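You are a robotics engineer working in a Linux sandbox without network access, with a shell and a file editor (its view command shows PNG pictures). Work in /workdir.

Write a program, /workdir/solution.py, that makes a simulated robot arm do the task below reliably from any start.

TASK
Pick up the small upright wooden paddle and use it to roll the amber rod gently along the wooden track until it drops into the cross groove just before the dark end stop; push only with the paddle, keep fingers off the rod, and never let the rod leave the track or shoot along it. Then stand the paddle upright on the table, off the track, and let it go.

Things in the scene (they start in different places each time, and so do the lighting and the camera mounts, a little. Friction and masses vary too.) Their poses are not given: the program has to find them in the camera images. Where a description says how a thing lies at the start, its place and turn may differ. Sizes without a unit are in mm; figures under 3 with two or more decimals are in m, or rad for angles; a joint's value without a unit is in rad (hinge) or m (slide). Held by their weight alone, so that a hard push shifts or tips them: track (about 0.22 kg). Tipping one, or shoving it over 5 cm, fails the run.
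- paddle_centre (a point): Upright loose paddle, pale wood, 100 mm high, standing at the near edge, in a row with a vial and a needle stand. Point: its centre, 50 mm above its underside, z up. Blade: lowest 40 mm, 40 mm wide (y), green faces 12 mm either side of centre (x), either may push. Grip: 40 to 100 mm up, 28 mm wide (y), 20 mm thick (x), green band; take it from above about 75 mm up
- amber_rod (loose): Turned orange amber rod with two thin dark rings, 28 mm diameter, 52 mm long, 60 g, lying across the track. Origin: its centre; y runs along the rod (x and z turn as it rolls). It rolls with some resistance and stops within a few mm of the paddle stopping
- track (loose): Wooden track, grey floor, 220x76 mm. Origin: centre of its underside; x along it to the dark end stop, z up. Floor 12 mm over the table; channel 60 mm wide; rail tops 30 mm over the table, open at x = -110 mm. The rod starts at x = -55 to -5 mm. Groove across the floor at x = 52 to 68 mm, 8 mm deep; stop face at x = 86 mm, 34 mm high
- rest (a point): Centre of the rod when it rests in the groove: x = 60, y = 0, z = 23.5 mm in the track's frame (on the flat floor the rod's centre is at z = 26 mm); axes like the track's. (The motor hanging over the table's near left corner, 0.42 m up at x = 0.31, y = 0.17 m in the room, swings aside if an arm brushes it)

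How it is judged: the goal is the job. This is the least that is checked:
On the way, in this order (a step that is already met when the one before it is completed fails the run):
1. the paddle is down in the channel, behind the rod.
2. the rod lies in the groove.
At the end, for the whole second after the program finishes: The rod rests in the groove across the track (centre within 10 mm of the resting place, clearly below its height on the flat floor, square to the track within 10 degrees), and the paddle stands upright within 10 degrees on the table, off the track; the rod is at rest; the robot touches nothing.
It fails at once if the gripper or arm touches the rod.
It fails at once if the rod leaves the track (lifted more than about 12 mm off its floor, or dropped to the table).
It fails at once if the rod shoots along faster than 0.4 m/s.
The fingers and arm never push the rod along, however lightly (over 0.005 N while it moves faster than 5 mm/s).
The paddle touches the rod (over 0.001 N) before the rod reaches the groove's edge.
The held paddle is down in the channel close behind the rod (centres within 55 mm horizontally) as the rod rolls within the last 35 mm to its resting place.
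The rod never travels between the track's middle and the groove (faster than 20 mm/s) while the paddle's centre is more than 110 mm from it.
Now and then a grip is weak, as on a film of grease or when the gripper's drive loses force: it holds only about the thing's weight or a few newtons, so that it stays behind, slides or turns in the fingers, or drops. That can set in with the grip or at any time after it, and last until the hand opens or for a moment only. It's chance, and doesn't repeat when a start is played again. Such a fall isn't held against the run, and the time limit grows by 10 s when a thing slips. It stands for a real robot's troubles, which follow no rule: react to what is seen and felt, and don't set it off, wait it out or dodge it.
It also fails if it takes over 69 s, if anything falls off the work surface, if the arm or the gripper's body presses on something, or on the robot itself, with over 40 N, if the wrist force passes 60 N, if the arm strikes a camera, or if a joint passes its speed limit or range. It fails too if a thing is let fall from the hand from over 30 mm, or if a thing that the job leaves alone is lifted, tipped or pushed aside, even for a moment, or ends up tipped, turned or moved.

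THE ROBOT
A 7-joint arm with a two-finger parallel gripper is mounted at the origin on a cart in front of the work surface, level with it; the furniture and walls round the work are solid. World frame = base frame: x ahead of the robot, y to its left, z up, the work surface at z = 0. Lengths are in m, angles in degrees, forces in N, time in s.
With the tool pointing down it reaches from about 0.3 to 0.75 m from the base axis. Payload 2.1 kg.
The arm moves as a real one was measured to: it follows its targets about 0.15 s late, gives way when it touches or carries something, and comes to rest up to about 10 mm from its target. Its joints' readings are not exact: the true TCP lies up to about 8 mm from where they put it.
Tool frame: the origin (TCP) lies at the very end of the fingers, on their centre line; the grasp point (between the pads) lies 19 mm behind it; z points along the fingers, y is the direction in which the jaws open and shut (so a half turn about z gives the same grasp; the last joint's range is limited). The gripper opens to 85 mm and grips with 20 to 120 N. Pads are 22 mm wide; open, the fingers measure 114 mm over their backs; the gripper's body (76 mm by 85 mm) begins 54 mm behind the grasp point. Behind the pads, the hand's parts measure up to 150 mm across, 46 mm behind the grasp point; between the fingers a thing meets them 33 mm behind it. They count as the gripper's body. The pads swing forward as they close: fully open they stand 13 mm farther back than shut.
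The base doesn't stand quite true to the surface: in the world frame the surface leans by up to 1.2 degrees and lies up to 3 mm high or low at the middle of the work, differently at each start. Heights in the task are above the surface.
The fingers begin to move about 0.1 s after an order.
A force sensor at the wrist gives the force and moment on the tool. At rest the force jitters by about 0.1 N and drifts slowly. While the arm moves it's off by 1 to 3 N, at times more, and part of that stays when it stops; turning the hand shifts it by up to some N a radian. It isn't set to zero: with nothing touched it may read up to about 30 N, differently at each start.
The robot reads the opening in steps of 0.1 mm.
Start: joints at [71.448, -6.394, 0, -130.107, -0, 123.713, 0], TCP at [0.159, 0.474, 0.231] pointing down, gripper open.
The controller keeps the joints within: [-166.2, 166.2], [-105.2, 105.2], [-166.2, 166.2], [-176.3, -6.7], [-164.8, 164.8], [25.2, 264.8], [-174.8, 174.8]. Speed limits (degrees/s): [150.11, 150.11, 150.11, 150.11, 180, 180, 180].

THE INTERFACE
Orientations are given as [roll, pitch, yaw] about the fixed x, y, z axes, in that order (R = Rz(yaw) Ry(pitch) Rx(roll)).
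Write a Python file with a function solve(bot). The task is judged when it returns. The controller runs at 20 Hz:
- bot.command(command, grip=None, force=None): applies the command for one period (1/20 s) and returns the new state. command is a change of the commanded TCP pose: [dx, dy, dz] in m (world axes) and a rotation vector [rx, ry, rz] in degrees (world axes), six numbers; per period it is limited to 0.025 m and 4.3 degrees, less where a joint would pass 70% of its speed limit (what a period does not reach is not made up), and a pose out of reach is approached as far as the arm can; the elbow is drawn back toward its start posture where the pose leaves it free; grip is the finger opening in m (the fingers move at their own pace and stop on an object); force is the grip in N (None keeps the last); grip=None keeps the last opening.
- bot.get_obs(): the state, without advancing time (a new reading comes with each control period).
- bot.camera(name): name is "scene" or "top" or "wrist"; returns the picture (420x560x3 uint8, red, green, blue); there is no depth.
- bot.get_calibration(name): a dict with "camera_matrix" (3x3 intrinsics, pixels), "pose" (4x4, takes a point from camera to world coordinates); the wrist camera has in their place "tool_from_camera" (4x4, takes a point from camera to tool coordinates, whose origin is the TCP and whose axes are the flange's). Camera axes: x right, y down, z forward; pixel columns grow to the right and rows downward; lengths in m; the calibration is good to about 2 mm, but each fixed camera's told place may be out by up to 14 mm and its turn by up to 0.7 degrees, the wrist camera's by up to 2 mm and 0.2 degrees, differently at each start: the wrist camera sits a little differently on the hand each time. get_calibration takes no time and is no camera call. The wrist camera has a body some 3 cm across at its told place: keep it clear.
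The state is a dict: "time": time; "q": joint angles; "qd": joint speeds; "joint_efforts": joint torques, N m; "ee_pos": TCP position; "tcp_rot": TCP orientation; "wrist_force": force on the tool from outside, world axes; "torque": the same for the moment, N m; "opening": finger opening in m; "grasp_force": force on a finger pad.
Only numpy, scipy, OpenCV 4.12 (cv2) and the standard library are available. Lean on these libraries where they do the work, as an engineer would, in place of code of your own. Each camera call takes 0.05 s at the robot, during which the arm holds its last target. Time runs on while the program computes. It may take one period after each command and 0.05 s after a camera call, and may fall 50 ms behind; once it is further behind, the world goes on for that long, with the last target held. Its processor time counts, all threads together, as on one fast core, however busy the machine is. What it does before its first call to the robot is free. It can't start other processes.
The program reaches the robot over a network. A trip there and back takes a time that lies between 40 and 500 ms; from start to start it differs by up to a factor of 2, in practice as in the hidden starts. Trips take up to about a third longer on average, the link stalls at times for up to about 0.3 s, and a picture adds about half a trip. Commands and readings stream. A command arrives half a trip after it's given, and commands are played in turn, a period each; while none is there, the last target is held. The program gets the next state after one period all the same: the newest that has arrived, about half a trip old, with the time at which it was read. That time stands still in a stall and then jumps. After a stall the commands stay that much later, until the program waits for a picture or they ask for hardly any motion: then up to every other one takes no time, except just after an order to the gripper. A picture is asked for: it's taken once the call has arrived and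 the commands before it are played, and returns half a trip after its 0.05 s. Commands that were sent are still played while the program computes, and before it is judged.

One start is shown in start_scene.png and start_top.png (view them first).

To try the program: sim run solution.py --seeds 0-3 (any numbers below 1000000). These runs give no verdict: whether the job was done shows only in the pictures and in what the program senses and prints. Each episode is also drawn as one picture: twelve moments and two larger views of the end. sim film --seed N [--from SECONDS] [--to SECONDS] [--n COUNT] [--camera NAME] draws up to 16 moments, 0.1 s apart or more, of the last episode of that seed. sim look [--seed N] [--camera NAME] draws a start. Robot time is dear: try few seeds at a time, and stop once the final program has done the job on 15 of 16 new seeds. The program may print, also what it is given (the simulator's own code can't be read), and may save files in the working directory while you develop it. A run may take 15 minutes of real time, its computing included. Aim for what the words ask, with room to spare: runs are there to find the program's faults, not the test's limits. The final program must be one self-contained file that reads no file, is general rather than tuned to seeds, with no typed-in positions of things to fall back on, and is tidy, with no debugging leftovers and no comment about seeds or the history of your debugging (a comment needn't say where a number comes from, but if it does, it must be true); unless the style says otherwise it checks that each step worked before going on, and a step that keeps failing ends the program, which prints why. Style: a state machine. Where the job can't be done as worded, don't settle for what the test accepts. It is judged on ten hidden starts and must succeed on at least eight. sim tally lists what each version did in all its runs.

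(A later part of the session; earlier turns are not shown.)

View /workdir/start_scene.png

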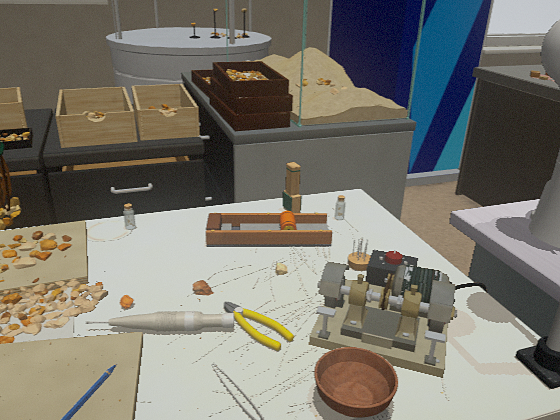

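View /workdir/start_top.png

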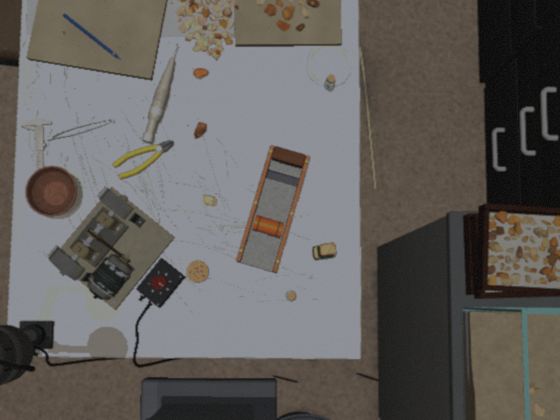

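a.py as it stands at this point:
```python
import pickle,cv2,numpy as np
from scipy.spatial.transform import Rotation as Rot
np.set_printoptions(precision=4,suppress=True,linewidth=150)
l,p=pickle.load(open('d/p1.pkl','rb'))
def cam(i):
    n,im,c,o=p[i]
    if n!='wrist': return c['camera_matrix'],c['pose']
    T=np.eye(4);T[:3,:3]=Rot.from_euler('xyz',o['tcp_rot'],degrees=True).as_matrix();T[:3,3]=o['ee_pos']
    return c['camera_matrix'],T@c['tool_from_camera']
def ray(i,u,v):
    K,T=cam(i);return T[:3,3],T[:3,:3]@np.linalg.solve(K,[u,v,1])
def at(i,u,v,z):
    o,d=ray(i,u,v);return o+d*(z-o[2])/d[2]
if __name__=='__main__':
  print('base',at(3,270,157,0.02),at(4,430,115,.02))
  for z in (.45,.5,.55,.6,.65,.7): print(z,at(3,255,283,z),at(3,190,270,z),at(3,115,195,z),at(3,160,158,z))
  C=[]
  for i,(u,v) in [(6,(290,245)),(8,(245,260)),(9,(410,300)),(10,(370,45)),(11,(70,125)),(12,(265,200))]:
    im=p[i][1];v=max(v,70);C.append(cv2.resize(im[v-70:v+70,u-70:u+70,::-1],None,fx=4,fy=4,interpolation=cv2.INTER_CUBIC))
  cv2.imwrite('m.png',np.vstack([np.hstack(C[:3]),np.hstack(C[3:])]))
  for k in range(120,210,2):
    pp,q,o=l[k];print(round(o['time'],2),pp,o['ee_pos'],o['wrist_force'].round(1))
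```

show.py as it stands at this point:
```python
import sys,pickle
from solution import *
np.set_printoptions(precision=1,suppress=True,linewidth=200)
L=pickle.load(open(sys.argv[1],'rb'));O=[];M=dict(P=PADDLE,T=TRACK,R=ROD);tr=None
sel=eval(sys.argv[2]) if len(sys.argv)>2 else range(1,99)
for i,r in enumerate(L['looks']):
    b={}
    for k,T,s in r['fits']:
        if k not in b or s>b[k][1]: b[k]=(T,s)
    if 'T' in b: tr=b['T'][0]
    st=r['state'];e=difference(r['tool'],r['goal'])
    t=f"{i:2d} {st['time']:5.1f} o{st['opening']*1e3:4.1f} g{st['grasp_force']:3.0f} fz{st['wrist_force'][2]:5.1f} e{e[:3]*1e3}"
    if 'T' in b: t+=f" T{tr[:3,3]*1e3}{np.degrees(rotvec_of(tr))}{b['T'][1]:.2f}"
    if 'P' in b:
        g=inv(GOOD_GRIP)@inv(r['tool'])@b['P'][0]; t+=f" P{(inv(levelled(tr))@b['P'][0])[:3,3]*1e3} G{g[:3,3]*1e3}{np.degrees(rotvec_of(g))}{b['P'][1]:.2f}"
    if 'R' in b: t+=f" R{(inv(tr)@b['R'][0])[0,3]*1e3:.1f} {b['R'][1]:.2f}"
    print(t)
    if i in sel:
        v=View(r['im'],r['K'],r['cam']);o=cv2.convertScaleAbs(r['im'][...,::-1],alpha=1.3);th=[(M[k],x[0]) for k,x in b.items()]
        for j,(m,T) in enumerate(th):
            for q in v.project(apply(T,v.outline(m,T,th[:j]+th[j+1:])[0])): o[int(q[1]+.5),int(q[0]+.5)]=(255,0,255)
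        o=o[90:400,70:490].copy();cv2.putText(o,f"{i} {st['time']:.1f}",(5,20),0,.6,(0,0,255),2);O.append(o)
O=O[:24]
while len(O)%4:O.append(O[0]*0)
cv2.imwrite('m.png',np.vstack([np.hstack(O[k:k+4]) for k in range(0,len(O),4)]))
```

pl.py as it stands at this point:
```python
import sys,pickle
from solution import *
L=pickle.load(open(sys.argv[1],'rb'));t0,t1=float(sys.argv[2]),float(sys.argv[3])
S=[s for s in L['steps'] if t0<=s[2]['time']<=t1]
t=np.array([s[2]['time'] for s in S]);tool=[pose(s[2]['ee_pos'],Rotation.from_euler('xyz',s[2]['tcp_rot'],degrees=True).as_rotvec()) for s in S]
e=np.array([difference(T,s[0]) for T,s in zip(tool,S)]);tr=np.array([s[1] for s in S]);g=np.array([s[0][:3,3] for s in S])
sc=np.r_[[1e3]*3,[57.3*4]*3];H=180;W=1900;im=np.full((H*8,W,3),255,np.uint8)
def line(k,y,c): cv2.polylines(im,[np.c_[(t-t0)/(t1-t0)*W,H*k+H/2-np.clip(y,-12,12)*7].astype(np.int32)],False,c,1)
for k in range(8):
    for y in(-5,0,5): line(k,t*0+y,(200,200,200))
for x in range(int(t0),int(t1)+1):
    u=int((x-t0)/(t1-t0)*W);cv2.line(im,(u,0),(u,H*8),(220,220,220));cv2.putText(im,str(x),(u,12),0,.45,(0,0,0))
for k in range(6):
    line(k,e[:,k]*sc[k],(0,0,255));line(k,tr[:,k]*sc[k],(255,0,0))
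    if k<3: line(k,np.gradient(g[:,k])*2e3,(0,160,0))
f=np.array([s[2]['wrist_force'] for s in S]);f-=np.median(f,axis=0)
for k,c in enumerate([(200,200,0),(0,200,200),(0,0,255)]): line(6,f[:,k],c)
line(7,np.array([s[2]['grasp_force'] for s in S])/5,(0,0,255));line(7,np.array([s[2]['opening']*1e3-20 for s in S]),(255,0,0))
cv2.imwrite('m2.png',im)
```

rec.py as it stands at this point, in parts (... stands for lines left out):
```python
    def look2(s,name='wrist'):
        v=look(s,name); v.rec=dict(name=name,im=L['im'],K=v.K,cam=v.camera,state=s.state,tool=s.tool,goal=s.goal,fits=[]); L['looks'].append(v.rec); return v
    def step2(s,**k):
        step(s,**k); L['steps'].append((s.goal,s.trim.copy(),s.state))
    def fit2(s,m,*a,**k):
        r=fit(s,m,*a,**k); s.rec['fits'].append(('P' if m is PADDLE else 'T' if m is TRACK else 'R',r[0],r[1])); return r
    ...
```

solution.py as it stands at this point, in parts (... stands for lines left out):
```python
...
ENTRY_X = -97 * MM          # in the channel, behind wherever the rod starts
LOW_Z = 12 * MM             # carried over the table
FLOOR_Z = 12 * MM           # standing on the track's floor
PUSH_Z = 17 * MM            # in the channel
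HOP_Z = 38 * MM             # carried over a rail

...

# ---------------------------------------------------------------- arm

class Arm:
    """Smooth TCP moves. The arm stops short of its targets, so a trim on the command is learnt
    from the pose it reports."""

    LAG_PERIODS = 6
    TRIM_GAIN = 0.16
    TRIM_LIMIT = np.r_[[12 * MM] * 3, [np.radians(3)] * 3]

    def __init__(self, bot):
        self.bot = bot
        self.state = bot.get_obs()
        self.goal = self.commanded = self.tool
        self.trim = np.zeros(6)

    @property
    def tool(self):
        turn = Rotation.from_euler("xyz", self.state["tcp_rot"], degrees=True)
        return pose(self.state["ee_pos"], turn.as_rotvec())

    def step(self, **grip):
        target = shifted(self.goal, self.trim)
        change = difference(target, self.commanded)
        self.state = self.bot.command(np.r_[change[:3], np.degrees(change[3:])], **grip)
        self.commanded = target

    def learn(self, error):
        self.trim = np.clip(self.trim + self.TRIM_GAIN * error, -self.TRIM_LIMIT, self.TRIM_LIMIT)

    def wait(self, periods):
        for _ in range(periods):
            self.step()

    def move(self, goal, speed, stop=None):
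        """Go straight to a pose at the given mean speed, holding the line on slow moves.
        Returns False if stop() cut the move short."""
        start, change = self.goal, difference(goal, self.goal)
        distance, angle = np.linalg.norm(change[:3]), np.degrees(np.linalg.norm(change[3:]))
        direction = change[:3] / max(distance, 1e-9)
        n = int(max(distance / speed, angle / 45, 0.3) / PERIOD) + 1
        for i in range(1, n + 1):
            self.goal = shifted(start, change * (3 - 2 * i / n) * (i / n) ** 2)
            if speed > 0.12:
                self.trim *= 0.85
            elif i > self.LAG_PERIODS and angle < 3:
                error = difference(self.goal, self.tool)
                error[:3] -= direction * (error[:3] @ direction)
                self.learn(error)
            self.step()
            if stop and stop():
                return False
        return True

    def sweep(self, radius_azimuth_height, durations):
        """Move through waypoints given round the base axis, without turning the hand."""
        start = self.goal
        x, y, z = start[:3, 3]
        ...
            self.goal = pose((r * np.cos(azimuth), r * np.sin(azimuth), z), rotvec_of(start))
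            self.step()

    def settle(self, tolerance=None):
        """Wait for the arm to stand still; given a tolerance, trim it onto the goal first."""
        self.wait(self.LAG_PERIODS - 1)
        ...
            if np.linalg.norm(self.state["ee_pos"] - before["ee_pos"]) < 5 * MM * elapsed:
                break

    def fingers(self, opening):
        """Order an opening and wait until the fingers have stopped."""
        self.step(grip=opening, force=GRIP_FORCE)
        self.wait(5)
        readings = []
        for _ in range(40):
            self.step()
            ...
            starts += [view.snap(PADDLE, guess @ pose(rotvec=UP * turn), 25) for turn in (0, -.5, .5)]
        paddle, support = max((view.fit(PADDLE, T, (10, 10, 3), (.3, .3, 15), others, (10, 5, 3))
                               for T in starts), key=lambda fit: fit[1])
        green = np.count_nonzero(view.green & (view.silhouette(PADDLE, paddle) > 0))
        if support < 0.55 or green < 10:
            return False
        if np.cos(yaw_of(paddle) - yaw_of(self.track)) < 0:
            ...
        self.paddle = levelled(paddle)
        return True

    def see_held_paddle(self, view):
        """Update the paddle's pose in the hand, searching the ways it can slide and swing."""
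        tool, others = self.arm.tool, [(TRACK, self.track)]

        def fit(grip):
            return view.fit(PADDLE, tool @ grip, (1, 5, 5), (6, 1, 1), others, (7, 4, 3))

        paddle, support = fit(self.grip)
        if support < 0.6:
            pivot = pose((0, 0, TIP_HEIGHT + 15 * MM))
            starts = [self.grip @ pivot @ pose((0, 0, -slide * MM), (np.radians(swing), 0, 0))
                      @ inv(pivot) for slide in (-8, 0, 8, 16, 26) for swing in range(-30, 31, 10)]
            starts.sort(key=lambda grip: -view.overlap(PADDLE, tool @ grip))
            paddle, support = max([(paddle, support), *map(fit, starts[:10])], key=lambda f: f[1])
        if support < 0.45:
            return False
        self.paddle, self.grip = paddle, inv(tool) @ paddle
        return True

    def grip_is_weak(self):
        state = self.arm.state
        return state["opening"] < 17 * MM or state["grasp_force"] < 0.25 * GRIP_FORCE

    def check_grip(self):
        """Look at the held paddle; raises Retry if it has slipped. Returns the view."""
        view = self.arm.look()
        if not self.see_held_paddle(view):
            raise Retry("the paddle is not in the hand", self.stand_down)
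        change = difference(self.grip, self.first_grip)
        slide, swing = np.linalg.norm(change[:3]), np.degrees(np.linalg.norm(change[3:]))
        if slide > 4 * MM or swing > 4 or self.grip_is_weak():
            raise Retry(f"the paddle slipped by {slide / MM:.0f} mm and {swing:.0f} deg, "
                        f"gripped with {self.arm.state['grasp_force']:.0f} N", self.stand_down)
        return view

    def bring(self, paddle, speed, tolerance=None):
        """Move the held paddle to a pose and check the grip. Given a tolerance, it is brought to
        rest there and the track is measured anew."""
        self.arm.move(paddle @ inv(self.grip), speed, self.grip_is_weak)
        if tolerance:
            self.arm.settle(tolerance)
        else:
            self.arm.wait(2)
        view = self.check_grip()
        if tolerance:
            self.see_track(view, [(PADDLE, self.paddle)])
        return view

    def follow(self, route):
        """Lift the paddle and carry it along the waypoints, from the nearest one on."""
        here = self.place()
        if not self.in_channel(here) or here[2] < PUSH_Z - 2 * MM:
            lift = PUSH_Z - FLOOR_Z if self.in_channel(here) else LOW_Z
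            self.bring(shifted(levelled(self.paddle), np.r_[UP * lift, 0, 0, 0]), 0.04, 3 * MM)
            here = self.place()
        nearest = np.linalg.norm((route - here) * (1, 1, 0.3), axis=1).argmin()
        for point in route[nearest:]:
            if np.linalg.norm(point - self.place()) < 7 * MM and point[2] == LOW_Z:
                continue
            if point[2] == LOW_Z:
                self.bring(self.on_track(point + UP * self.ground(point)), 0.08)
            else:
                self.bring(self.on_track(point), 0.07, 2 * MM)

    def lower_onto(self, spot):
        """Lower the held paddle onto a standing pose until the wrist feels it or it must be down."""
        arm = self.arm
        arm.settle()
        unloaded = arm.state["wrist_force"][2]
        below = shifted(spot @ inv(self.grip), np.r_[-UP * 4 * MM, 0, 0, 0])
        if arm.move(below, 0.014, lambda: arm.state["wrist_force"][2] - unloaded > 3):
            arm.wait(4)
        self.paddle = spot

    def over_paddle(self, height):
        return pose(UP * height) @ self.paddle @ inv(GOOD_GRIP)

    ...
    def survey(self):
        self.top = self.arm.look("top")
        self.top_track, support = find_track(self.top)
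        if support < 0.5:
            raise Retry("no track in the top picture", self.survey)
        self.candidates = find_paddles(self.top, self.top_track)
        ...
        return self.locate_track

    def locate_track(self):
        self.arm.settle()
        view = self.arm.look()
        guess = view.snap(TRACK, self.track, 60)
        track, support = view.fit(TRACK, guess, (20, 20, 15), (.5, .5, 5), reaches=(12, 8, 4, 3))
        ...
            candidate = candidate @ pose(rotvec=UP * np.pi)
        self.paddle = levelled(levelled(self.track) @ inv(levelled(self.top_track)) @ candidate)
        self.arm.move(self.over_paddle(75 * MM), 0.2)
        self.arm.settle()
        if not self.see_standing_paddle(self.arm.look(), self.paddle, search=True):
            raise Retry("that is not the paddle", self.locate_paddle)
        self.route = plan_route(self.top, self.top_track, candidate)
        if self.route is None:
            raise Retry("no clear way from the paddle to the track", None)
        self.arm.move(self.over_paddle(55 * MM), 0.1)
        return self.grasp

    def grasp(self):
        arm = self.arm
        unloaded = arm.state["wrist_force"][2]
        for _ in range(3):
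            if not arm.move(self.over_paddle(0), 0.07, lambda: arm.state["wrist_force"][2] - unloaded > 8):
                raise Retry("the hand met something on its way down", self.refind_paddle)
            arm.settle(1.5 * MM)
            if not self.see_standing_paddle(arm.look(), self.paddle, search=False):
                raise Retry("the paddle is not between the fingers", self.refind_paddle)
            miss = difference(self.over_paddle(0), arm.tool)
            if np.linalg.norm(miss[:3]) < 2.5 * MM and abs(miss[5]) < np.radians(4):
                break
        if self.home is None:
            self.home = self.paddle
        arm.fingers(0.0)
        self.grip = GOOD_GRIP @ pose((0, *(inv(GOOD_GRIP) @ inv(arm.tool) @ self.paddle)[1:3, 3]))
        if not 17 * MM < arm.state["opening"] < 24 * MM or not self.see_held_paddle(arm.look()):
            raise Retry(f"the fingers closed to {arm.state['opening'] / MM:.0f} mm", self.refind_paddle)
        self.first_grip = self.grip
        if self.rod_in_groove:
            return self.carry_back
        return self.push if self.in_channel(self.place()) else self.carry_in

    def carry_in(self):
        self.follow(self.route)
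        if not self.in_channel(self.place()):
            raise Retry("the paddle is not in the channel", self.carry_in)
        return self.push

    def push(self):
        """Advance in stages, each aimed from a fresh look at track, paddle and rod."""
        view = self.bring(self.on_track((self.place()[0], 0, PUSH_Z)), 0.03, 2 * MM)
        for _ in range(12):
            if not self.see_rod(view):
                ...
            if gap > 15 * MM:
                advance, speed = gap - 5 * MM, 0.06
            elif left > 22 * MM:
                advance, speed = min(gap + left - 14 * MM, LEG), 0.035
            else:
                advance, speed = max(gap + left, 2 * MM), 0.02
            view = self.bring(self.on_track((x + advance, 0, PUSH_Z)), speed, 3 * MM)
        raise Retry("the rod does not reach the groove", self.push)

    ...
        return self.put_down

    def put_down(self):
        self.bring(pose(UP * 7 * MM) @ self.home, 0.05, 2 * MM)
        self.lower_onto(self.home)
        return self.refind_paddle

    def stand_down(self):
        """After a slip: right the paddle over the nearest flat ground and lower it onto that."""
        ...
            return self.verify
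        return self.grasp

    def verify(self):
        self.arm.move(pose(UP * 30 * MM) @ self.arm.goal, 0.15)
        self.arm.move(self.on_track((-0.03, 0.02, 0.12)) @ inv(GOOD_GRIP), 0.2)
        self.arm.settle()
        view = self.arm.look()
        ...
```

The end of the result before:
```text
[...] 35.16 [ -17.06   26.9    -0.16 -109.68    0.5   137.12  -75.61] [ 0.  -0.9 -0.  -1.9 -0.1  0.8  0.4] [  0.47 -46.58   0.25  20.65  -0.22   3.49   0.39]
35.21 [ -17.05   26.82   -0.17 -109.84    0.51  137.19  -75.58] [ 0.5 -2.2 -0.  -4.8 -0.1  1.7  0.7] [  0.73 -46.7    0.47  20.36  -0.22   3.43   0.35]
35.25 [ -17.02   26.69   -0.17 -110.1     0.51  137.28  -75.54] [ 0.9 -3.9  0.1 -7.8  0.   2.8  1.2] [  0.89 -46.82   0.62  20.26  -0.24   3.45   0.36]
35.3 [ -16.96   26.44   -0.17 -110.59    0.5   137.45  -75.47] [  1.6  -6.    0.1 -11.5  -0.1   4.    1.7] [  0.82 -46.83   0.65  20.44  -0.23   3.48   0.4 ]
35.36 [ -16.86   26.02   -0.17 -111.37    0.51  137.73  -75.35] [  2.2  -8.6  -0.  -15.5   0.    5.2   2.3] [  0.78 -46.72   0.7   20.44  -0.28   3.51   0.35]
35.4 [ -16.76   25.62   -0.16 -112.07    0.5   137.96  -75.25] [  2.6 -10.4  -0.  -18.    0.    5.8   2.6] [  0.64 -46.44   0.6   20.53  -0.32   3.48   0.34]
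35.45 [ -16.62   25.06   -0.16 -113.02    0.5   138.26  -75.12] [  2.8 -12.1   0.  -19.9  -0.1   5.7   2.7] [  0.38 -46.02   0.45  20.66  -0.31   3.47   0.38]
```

```bash
cd /workdir; python3 - <<'E'
s=open('solution.py').read()
def between(a,b,new):
    global s
    i=s.index(a);j=s.index(b,i);s=s[:i]+new+s[j:]
def rep(a,b):
    global s
    assert s.count(a)==1,(a,s.count(a));s=s.replace(a,b)
rep("PUSH_Z = 17 * MM","PUSH_Z = 18 * MM")
between("class Arm:","    def sweep(",'''class Arm:
    """Smooth TCP moves. Friction stops each joint short of its target, so each is given a bounded
    extra push toward where it should be; what is left at rest is learnt as a sag."""

    LINKS = ((0, 0, .333), (0, -90, 0), (0, 90, .316), (.0825, 90, 0), (-.0825, -90, .384),
             (0, 90, 0), (.088, 90, 0))     # modified Denavit-Hartenberg a, alpha, d
    DEAD_BAND = np.radians([.05, .08, .05, .10, .62, .56, .72])

    def __init__(self, bot):
        self.bot = bot
        self.state = bot.get_obs()
        self.goal = self.commanded = self.tool
        self.push = np.zeros(7)
        self.sag = np.zeros(6)

    @property
    def tool(self):
        turn = Rotation.from_euler("xyz", self.state["tcp_rot"], degrees=True)
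        return pose(self.state["ee_pos"], turn.as_rotvec())

    def jacobian(self):
        T, axes, origins = np.eye(4), [], []
        for (a, alpha, d), q in zip(self.LINKS, np.radians(self.state["q"])):
            T = T @ pose((a, 0, 0), (np.radians(alpha), 0, 0)) @ pose(UP * d, UP * q)
            axes.append(T[:3, 2])
            origins.append(T[:3, 3])
        return np.c_[np.cross(axes, self.state["ee_pos"] - np.array(origins)), axes].T

    def step(self, **grip):
        J = self.jacobian()
        short = np.linalg.pinv(J, 1e-2) @ difference(self.goal, self.tool)
        self.push += 0.5 * (np.clip(4 * short, -self.DEAD_BAND, self.DEAD_BAND) - self.push)
        target = shifted(self.goal, J @ self.push + self.sag)
        change = difference(target, self.commanded)
        self.state = self.bot.command(np.r_[change[:3], np.degrees(change[3:])], **grip)
        self.commanded = target

    def wait(self, periods):
        for _ in range(periods):
            self.step()

    def move(self, goal, speed, stop=None):
        """Go straight to a pose at the given mean speed. False if stop() cut the move short."""
        start, change = self.goal, difference(goal, self.goal)
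        distance, angle = np.linalg.norm(change[:3]), np.degrees(np.linalg.norm(change[3:]))
        n = int(max(distance / speed, angle / 45, 0.25) / PERIOD) + 1
        for i in range(1, n + 1):
            self.goal = shifted(start, change * (3 - 2 * i / n) * (i / n) ** 2)
            self.step()
            if stop and stop():
                return False
        return True

''')
between("    def settle(","    def fingers(",'''    def settle(self, learn=True):
        """Wait for the arm to stand still; in free air, learn from where it stopped."""
        self.wait(5)
        for _ in range(20):
            before = self.state
            self.step()
            elapsed = self.state["time"] - before["time"]
            if np.linalg.norm(self.state["ee_pos"] - before["ee_pos"]) < 4 * MM * elapsed:
                break
        if learn:
            error = np.clip(difference(self.goal, self.tool)[:3], -3 * MM, 3 * MM)
            self.sag[:3] = np.clip(self.sag[:3] + 0.5 * error, -8 * MM, 8 * MM)

''')
rep("        self.wait(5)\n        readings","        self.wait(4)\n        readings")
rep('''        green = np.count_nonzero(view.green & (view.silhouette(PADDLE, paddle) > 0))
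        if support < 0.55 or green < 10:''','''        if support < 0.5:''')
between("    def see_held_paddle","    def over_paddle",'''    def see_held_paddle(self, view):
        """Update the paddle's pose in the hand, searching the ways it can slide and swing."""
        tool, others = self.arm.tool, [(TRACK, self.track)]

        def fit(grip):
            return view.fit(PADDLE, tool @ grip, (1, 4, 3), (4, 1, 1), others, (10, 5, 3))

        paddle, support = fit(self.first_grip)
        if support < 0.55:
            pivot = pose((0, 0, TIP_HEIGHT + 15 * MM))
            starts = [self.first_grip @ pivot @ pose(-UP * slide * MM, (np.radians(swing), 0, 0))
                      @ inv(pivot) for slide in (-8, 0, 8, 16, 26) for swing in range(-30, 31, 10)]
            starts.sort(key=lambda grip: -view.overlap(PADDLE, tool @ grip))
            paddle, support = max([(paddle, support), *map(fit, starts[:10])], key=lambda f: f[1])
        if support < 0.45:
            return False
        # Depth is weakly seen, so the estimate changes only if the paddle's ends have visibly moved.
        ends = ((0, -20 * MM, 0), (0, 14 * MM, 0.1))
        moved = view.project(apply(paddle, ends)) - view.project(apply(tool @ self.grip, ends))
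        if np.abs(moved[:, 1]).max() > 3.5:
            self.grip = inv(tool) @ paddle
        self.paddle = tool @ self.grip
        return True

    def check_grip(self):
        """Look at the held paddle; raises Retry if it has slipped. Returns the view."""
        view, force = self.arm.look(), self.arm.state["grasp_force"]
        if self.arm.state["opening"] < 17 * MM or not self.see_held_paddle(view):
            raise Retry("the paddle is not in the hand", self.stand_down)
        change = difference(self.grip, self.first_grip)
        slide, swing = np.linalg.norm(change[:3]), np.degrees(np.linalg.norm(change[3:]))
        if slide > 5 * MM or swing > 5 or force < 0.4 * GRIP_FORCE:
            raise Retry(f"weak grip: {force:.0f} N, paddle moved {slide / MM:.0f} mm "
                        f"and {swing:.0f} deg", self.stand_down)
        return view

    def bring(self, paddle, speed, to_rest=True):
        """Move the held paddle to a pose and check the grip; at rest, measure the track anew."""
        self.arm.move(paddle @ inv(self.grip), speed)
        if to_rest:
            self.arm.settle()
        else:
            self.arm.wait(2)
        view = self.check_grip()
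        if to_rest and gap_to_track(self.place()[:2]) < 45 * MM:
            self.see_track(view, [(PADDLE, self.paddle)])
        return view

    def follow(self, route):
        """Lift the paddle off the ground and carry it along the waypoints, from the nearest on."""
        here = self.place()
        if not self.in_channel(here) or here[2] < PUSH_Z - 3 * MM:
            lift = PUSH_Z - here[2] if self.in_channel(here) else LOW_Z
            self.bring(pose(UP * lift) @ levelled(self.paddle), 0.04)
            here = self.place()
        first = np.linalg.norm((route - here) * (1, 1, 0.3), axis=1).argmin()
        for i, point in enumerate(route[first:], first):
            if point[2] == LOW_Z and np.linalg.norm((point - self.place())[:2]) < 5 * MM:
                continue
            same_height = np.ptp(route[max(i - 1, 0):i + 2, 2]) == 0
            ground = self.ground(point) if point[2] == LOW_Z else 0
            self.bring(self.on_track(point + UP * ground), 0.07,
                       to_rest=point[2] == PUSH_Z or not same_height)

    def lower_onto(self, spot):
        """Lower the held paddle onto a standing pose until the wrist feels it or it must be down."""
        arm = self.arm
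        unloaded = arm.state["wrist_force"][2]
        below = pose(-UP * 4 * MM) @ spot @ inv(self.grip)
        if arm.move(below, 0.014, lambda: arm.state["wrist_force"][2] - unloaded > 2.5):
            arm.wait(4)
        arm.goal = pose(UP * (arm.tool[2, 3] - arm.goal[2, 3])) @ arm.goal
        self.paddle = spot

''')
rep("        self.arm.move(self.over_paddle(55 * MM), 0.1)\n        return self.grasp","        self.arm.move(self.over_paddle(55 * MM), 0.1)\n        return self.grasp")
between("    def grasp(self):","    def carry_in(",'''    def grasp(self):
        arm = self.arm
        unloaded = arm.state["wrist_force"][2]
        for _ in range(3):
            if not arm.move(self.over_paddle(0), 0.07, lambda: arm.state["wrist_force"][2] > unloaded + 8):
                raise Retry("the hand met something on its way down", self.refind_paddle)
            arm.settle()
            if not self.see_standing_paddle(arm.look(), self.paddle, search=False):
                raise Retry("the paddle is not between the fingers", self.refind_paddle)
            miss = difference(self.over_paddle(0), arm.tool)
            if np.linalg.norm(miss[:3]) < 3 * MM and abs(miss[5]) < np.radians(4):
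                break
        else:
            raise Retry("the hand does not centre on the paddle", self.refind_paddle)
        if self.home is None:
            self.home = self.paddle
        # The pads centre and square the paddle, but leave it as it is along their faces.
        offset = inv(arm.tool @ GOOD_GRIP) @ self.paddle
        self.grip = self.first_grip = GOOD_GRIP @ pose((0, *offset[1:3, 3]), (rotvec_of(offset)[0], 0, 0))
        arm.fingers(0.0)
        if not 17 * MM < arm.state["opening"] < 24 * MM:
            raise Retry(f"the fingers closed to {arm.state['opening'] / MM:.0f} mm", self.release)
        if self.rod_in_groove:
            return self.carry_back
        return self.push if self.in_channel(self.place()) else self.carry_in

''')
rep("""        view = self.bring(self.on_track((self.place()[0], 0, PUSH_Z)), 0.03, 2 * MM)""","""        view = self.bring(self.on_track((self.place()[0], 0, PUSH_Z)), 0.03)""")
rep("advance, speed = min(gap + left - 14 * MM, LEG), 0.035","advance, speed = min(gap + left - 14 * MM, LEG), 0.028")
rep("PUSH_Z)), speed, 3 * MM)","PUSH_Z)), speed)")
rep("""0.05, 2 * MM)
        self.lower_onto(self.home)
        return self.refind_paddle""","""0.05)
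        self.lower_onto(self.home)
        return self.release""")
between("        self.arm.settle()\n        if not self.see_held_paddle(self.arm.look()) or","    def verify(",'''        self.arm.settle(learn=False)
        if self.arm.state["opening"] < 15 * MM or not self.see_held_paddle(self.arm.look()):
            return self.release
        here = self.place()
        spot = min(filter(flat, [here, *self.route]), key=lambda p: np.linalg.norm((p - here)[:2]))
        if self.in_channel(spot):
            spot = np.array([max(spot[0] - 5 * MM, ENTRY_X), 0, 0])
        ground = self.ground(spot)
        heading = pose(rotvec=UP * (yaw_of(self.paddle) - yaw_of(self.track)))
        self.arm.move(self.on_track((*spot[:2], max(here[2], ground))) @ heading @ inv(self.grip), 0.04)
        self.arm.wait(3)
        self.lower_onto(self.on_track((*spot[:2], ground)) @ heading)
        return self.release

    def release(self):
        self.arm.fingers(OPEN)
        return self.after_letting_go()

    def refind_paddle(self):
        self.arm.move(pose(UP * (self.over_paddle(75 * MM)[2, 3] - self.arm.goal[2, 3])) @ self.arm.goal, 0.1)
        self.arm.move(self.over_paddle(75 * MM), 0.1)
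        self.arm.settle()
        return self.after_letting_go()

    def after_letting_go(self):
        """See where the paddle stands, and so what is left to do."""
        spot = self.place()
        spot[2] = self.ground(spot)
        self.paddle = pose(self.on_track(spot)[:3, 3], UP * yaw_of(self.paddle))
        if not self.see_standing_paddle(self.arm.look(), self.paddle, search=True):
            raise Retry("the paddle does not stand where it was let go", self.refind_paddle)
        if self.rod_in_groove and gap_to_track(self.place()[:2]) > 30 * MM:
            return self.verify
        return self.grasp

''')
rep("        self.arm.move(pose(UP * 30 * MM) @ self.arm.goal, 0.15)\n","        self.arm.move(self.over_paddle(5 * MM), 0.1)\n        self.arm.move(self.over_paddle(80 * MM), 0.1)\n")
open('solution.py','w').write(s)
E
sed -i 's/s.trim.copy()/difference(s.commanded,s.goal)/' rec.py
cat > t6.py <<'E'
from solution import *
from a import p,cam
for i,px in [(5,(174,151)),(6,(72,204)),(7,(270,77)),(9,(348,62)),(10,(121,120)),(6,(366,170)),(10,(440,153)),(11,(195,310))]:
    v=View(p[i][1],*cam(i));c=v.on_plane(px,.03)[0];c[2]=0
    R=[v.fit(PADDLE,v.snap(PADDLE,pose(c,UP*t),25),(10,10,3),(.3,.3,15),(),(10,5,3)) for t in (-.9,-.4,0.1,.6)]
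    print([(round(s,2),round(v.overlap(PADDLE,T),2)) for T,s in R])
E
python3 t6.py; cat solution.py rec.py > dev.py; sim run dev.py --seeds 5; f=$(ls -t d/r_*|head -1); python3 show.py $f; python3 pl.py $f 5 36
```

View /workdir/m.png

View /workdir/m2.png

```text
[(0.29, np.float64(0.5)), (0.24, np.float64(0.5)), (0.17, np.float64(0.45)), (0.18, np.float64(0.44))]
[(0.09, np.float64(0.28)), (0.14, np.float64(0.28)), (0.14, np.float64(0.29)), (0.09, np.float64(0.28))]
[(0.3, np.float64(0.59)), (0.18, np.float64(0.69)), (0.32, np.float64(0.66)), (0.3, np.float64(0.59))]
[(0.21, np.float64(0.52)), (0.16, np.float64(0.53)), (0.08, np.float64(0.55)), (0.23, np.float64(0.54))]
[(0.16, np.float64(0.34)), (0.13, np.float64(0.38)), (0.13, np.float64(0.37)), (0.15, np.float64(0.25))]
[(0.04, np.float64(0.07)), (0.02, np.float64(0.06)), (0.09, np.float64(0.06)), (0.1, np.float64(0.05))]
[(0.02, np.float64(0.12)), (0.07, np.float64(0.13)), (0.06, np.float64(0.11)), (0.07, np.float64(0.1))]
[(0.09, np.float64(0.29)), (0.17, np.float64(0.26)), (0.06, np.float64(0.24)), (0.09, np.float64(0.26))]
seed 5: ran (41.33 s, 0.68 s of it while the program computed)
  peaks (forces smoothed over 0.04 s; joint_speed as a share of its limit): {'wrist_N': 3.41, 'joint_speed': 0.45}
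  printed:
      0.0 s  survey
      0.1 s  swing_in
      4.7 s  locate_track
      5.7 s  locate_paddle
      7.7 s  grasp
     10.9 s  carry_in
     18.0 s  push
     18.8 s    paddle at -93.5 mm, rod at -51.4 mm
     19.8 s    paddle at -87.3 mm, rod at -55.9 mm
     21.9 s    paddle at -39.4 mm, rod at -9.0 mm
     23.9 s    paddle at 5.5 mm, rod at 36.2 mm
     25.6 s    paddle at 30.0 mm, rod at 60.0 mm
     25.6 s  carry_back
     33.7 s  put_down
     35.8 s  release
     36.7 s  verify
     39.9 s    rod at 60.3 mm
     39.9 s  done: the rod is in the groove and the paddle stands on the table
    d/r_48317.pkl
seed 5 drawn, picture: /workdir/pics/film_4_5.png
1 run
 0   0.1 o85.4 g  0 fz -1.7 e[0. 0. 0.] T[ 537.5 -171.4   -2.4][ -0.    0.  -26.2]0.97 P[-121.5 -114.     0. ] G[ 428.6 -587.9 -176.8][   0.     0.  -164.6]0.50
 1   5.7 o70.0 g  0 fz -1.7 e[ 0.   1.  -5.4] T[ 543.4 -176.3   -3. ][  0.1  -0.1 -26.5]0.89
 2   7.3 o70.0 g  0 fz -1.6 e[ 0.9 -0.1  0.1] P[-122.7 -120.1   -0.6] G[ -2.1  -5.8 -75.7][-0.2 -1.  -1.8]0.71
 3   9.5 o70.0 g  0 fz -1.5 e[-2.1  0.9  1.6] P[-123.1 -115.5   -1.5] G[ 4.   3.6 -2.4][-0.2 -0.6  0.5]0.67
 4  10.3 o70.0 g  0 fz -2.0 e[-1.4  0.9  2.2] P[-123.4 -116.9   -0.8] G[ 1.3 -2.3 -1.5][-0.4 -0.5 -0.3]0.68
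 5  11.9 o19.4 g 50 fz -3.1 e[ 1.3 -0.5 -7.9] P[-122.6 -117.4    4.3] G[-0.7 -2.9 -0.5][-0.1 -0.2  0.2]0.65
 6  13.0 o19.4 g 50 fz -3.0 e[-1.6  2.  -0.6] P[-104.8  -91.5   11.6] G[-0.8 -3.2 -0.8][-0.6 -0.1  0.2]0.58
 7  14.2 o19.4 g 50 fz -3.0 e[ 2.4 -1.1 -4. ] P[-100.3  -91.9   34.1] G[-0.7 -2.9 -1.3][-0.4 -0.1  0.1]0.58
 8  15.1 o19.4 g 50 fz -3.1 e[ 3.3 -0.5 -3.7] P[-101.8  -49.3   35.2] G[-0.8 -3.1 -0.6][-0.3 -0.1  0.1]0.60
 9  16.0 o19.4 g 50 fz -3.1 e[ 0.3  1.1 -3.7] P[-107.5   -8.    35. ] G[-1.  -3.9 -0.8][-1.  -0.1  0. ]0.71
10  17.0 o19.4 g 50 fz -2.9 e[-2.7  0.2  1.2] T[ 547.6 -177.6   -2.7][  0.4  -0.2 -26.4]0.80 P[-104.4   -2.3   39.1] G[-0.8 -3.8 -1.3][-1.2 -0.1 -0. ]0.64
11  18.0 o19.4 g 50 fz -3.1 e[-0.7 -0.6  2. ] T[ 549.  -177.8   -2.6][  0.3  -0.1 -26.4]0.63 P[-99.9  -1.5  20.3] G[-0.7 -3.2 -1.2][-0.8 -0.2  0.1]0.70
12  18.8 o19.4 g 50 fz -3.0 e[-0.1 -0.5  1.5] T[ 543.5 -175.1   -2.7][  0.3  -0.2 -26.3]0.64 P[-94.1  -0.7  19.8] G[-0.6 -3.1 -1.3][-0.8 -0.2  0.2]0.67 R-51.4 0.96
13  19.8 o19.4 g 50 fz -2.9 e[-0.5  0.   1.4] T[ 547.4 -177.    -2.4][  0.4  -0.2 -26.4]0.76 P[-87.9  -0.6  19.3] G[-0.5 -3.2 -1.3][-0.8 -0.2  0.2]0.70 R-55.9 1.00
14  21.9 o19.4 g 50 fz -3.2 e[-0.6  1.2 -1.7] T[ 544.2 -175.2   -1.9][  0.5  -0.2 -26.4]0.83 P[-40.    0.7  16.2] G[-0.6 -2.9 -1.1][-0.6 -0.2  0.2]0.65 R-9.0 1.00
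15  23.9 o19.4 g 50 fz -3.1 e[-0.3  1.2 -0.9] T[ 544.1 -174.7   -2.4][  0.4  -0.1 -26.4]0.78 P[ 5.   0.3 17.7] G[-0.5 -3.  -1.3][-0.7 -0.3  0.2]0.65 R36.2 1.00
16  25.6 o19.4 g 50 fz -3.2 e[-0.2  0.8 -0.6] T[ 543.9 -174.4   -2.7][  0.5  -0.1 -26.4]0.81 P[29.4  0.2 18. ] G[-0.6 -3.  -1.3][-0.6 -0.3  0.2]0.66 R60.0 1.00
17  26.8 o19.4 g 50 fz -3.1 e[ 3.9 -3.1 -2.3] T[ 544.2 -175.    -2.4][  0.5  -0.1 -26.4]0.81 P[-9.6 -1.1 15.8] G[-0.7 -2.9 -1.1][-0.8 -0.2  0.3]0.70
18  28.0 o19.4 g 50 fz -3.2 e[ 1.8 -2.2 -0.9] T[ 543.7 -175.    -2.4][  0.3  -0.1 -26.4]0.66 P[-53.1  -1.6  17. ] G[-0.5 -3.  -1.6][-1.  -0.2  0.1]0.67
19  29.2 o19.4 g 50 fz -3.2 e[ 0.6 -1.5 -0.6] T[ 543.5 -175.1   -2.5][  0.4  -0.1 -26.3]0.84 P[-97.5  -1.1  17.7] G[-0.8 -2.9 -1.3][-0.9 -0.   0.1]0.68
20  30.2 o19.4 g 50 fz -3.0 e[ 0.6 -0.8 -2.5] T[ 543.4 -175.4   -2.7][  0.4  -0.1 -26.3]0.78 P[-97.3  -1.5  35.5] G[-0.9 -3.7 -1.7][-1.4  0.1  0.1]0.70
21  30.8 o19.4 g 50 fz -3.0 e[ 4.2  0.6 -1.2] P[-103.8   -7.    37.2] G[-0.9 -3.8 -1.1][-1.1 -0.1 -0. ]0.71
22  31.7 o19.4 g 50 fz -3.2 e[ 3.  -1.1 -0.5] P[-102.   -50.3   38.2] G[-0.8 -3.  -0.8][-0.4 -0.2  0.1]0.66
23  32.8 o19.4 g 50 fz -3.1 e[ 1.9 -1.1 -0.6] P[-100.8  -92.8   37.4] G[-0.6 -2.9 -1.5][-0.9 -0.1 -0.1]0.57
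24  33.7 o19.4 g 50 fz -3.3 e[-4.8  2.9  3.3] P[-129.  -114.6   14.8] G[-0.7 -3.5 -0.9][-1.  -0.2  0. ]0.66
25  34.8 o19.4 g 50 fz -3.1 e[-3.4  3.2  5.6] P[-128.8 -117.1   12.4] G[-0.6 -3.5 -0.6][-0.6 -0.2  0.1]0.69
26  36.7 o70.0 g  0 fz -1.6 e[ 0.6 -0.2  2.2] P[-128.3 -117.8   -0.9] G[-5.2 -0.9 -4.3][-0.4 -0.3 -0.7]0.67
27  39.9 o70.0 g  0 fz -1.6 e[-1.   1.   1.1] T[ 543.1 -177.4   -2.3][  0.1  -0.  -26.7]0.90 R60.3 1.00
```

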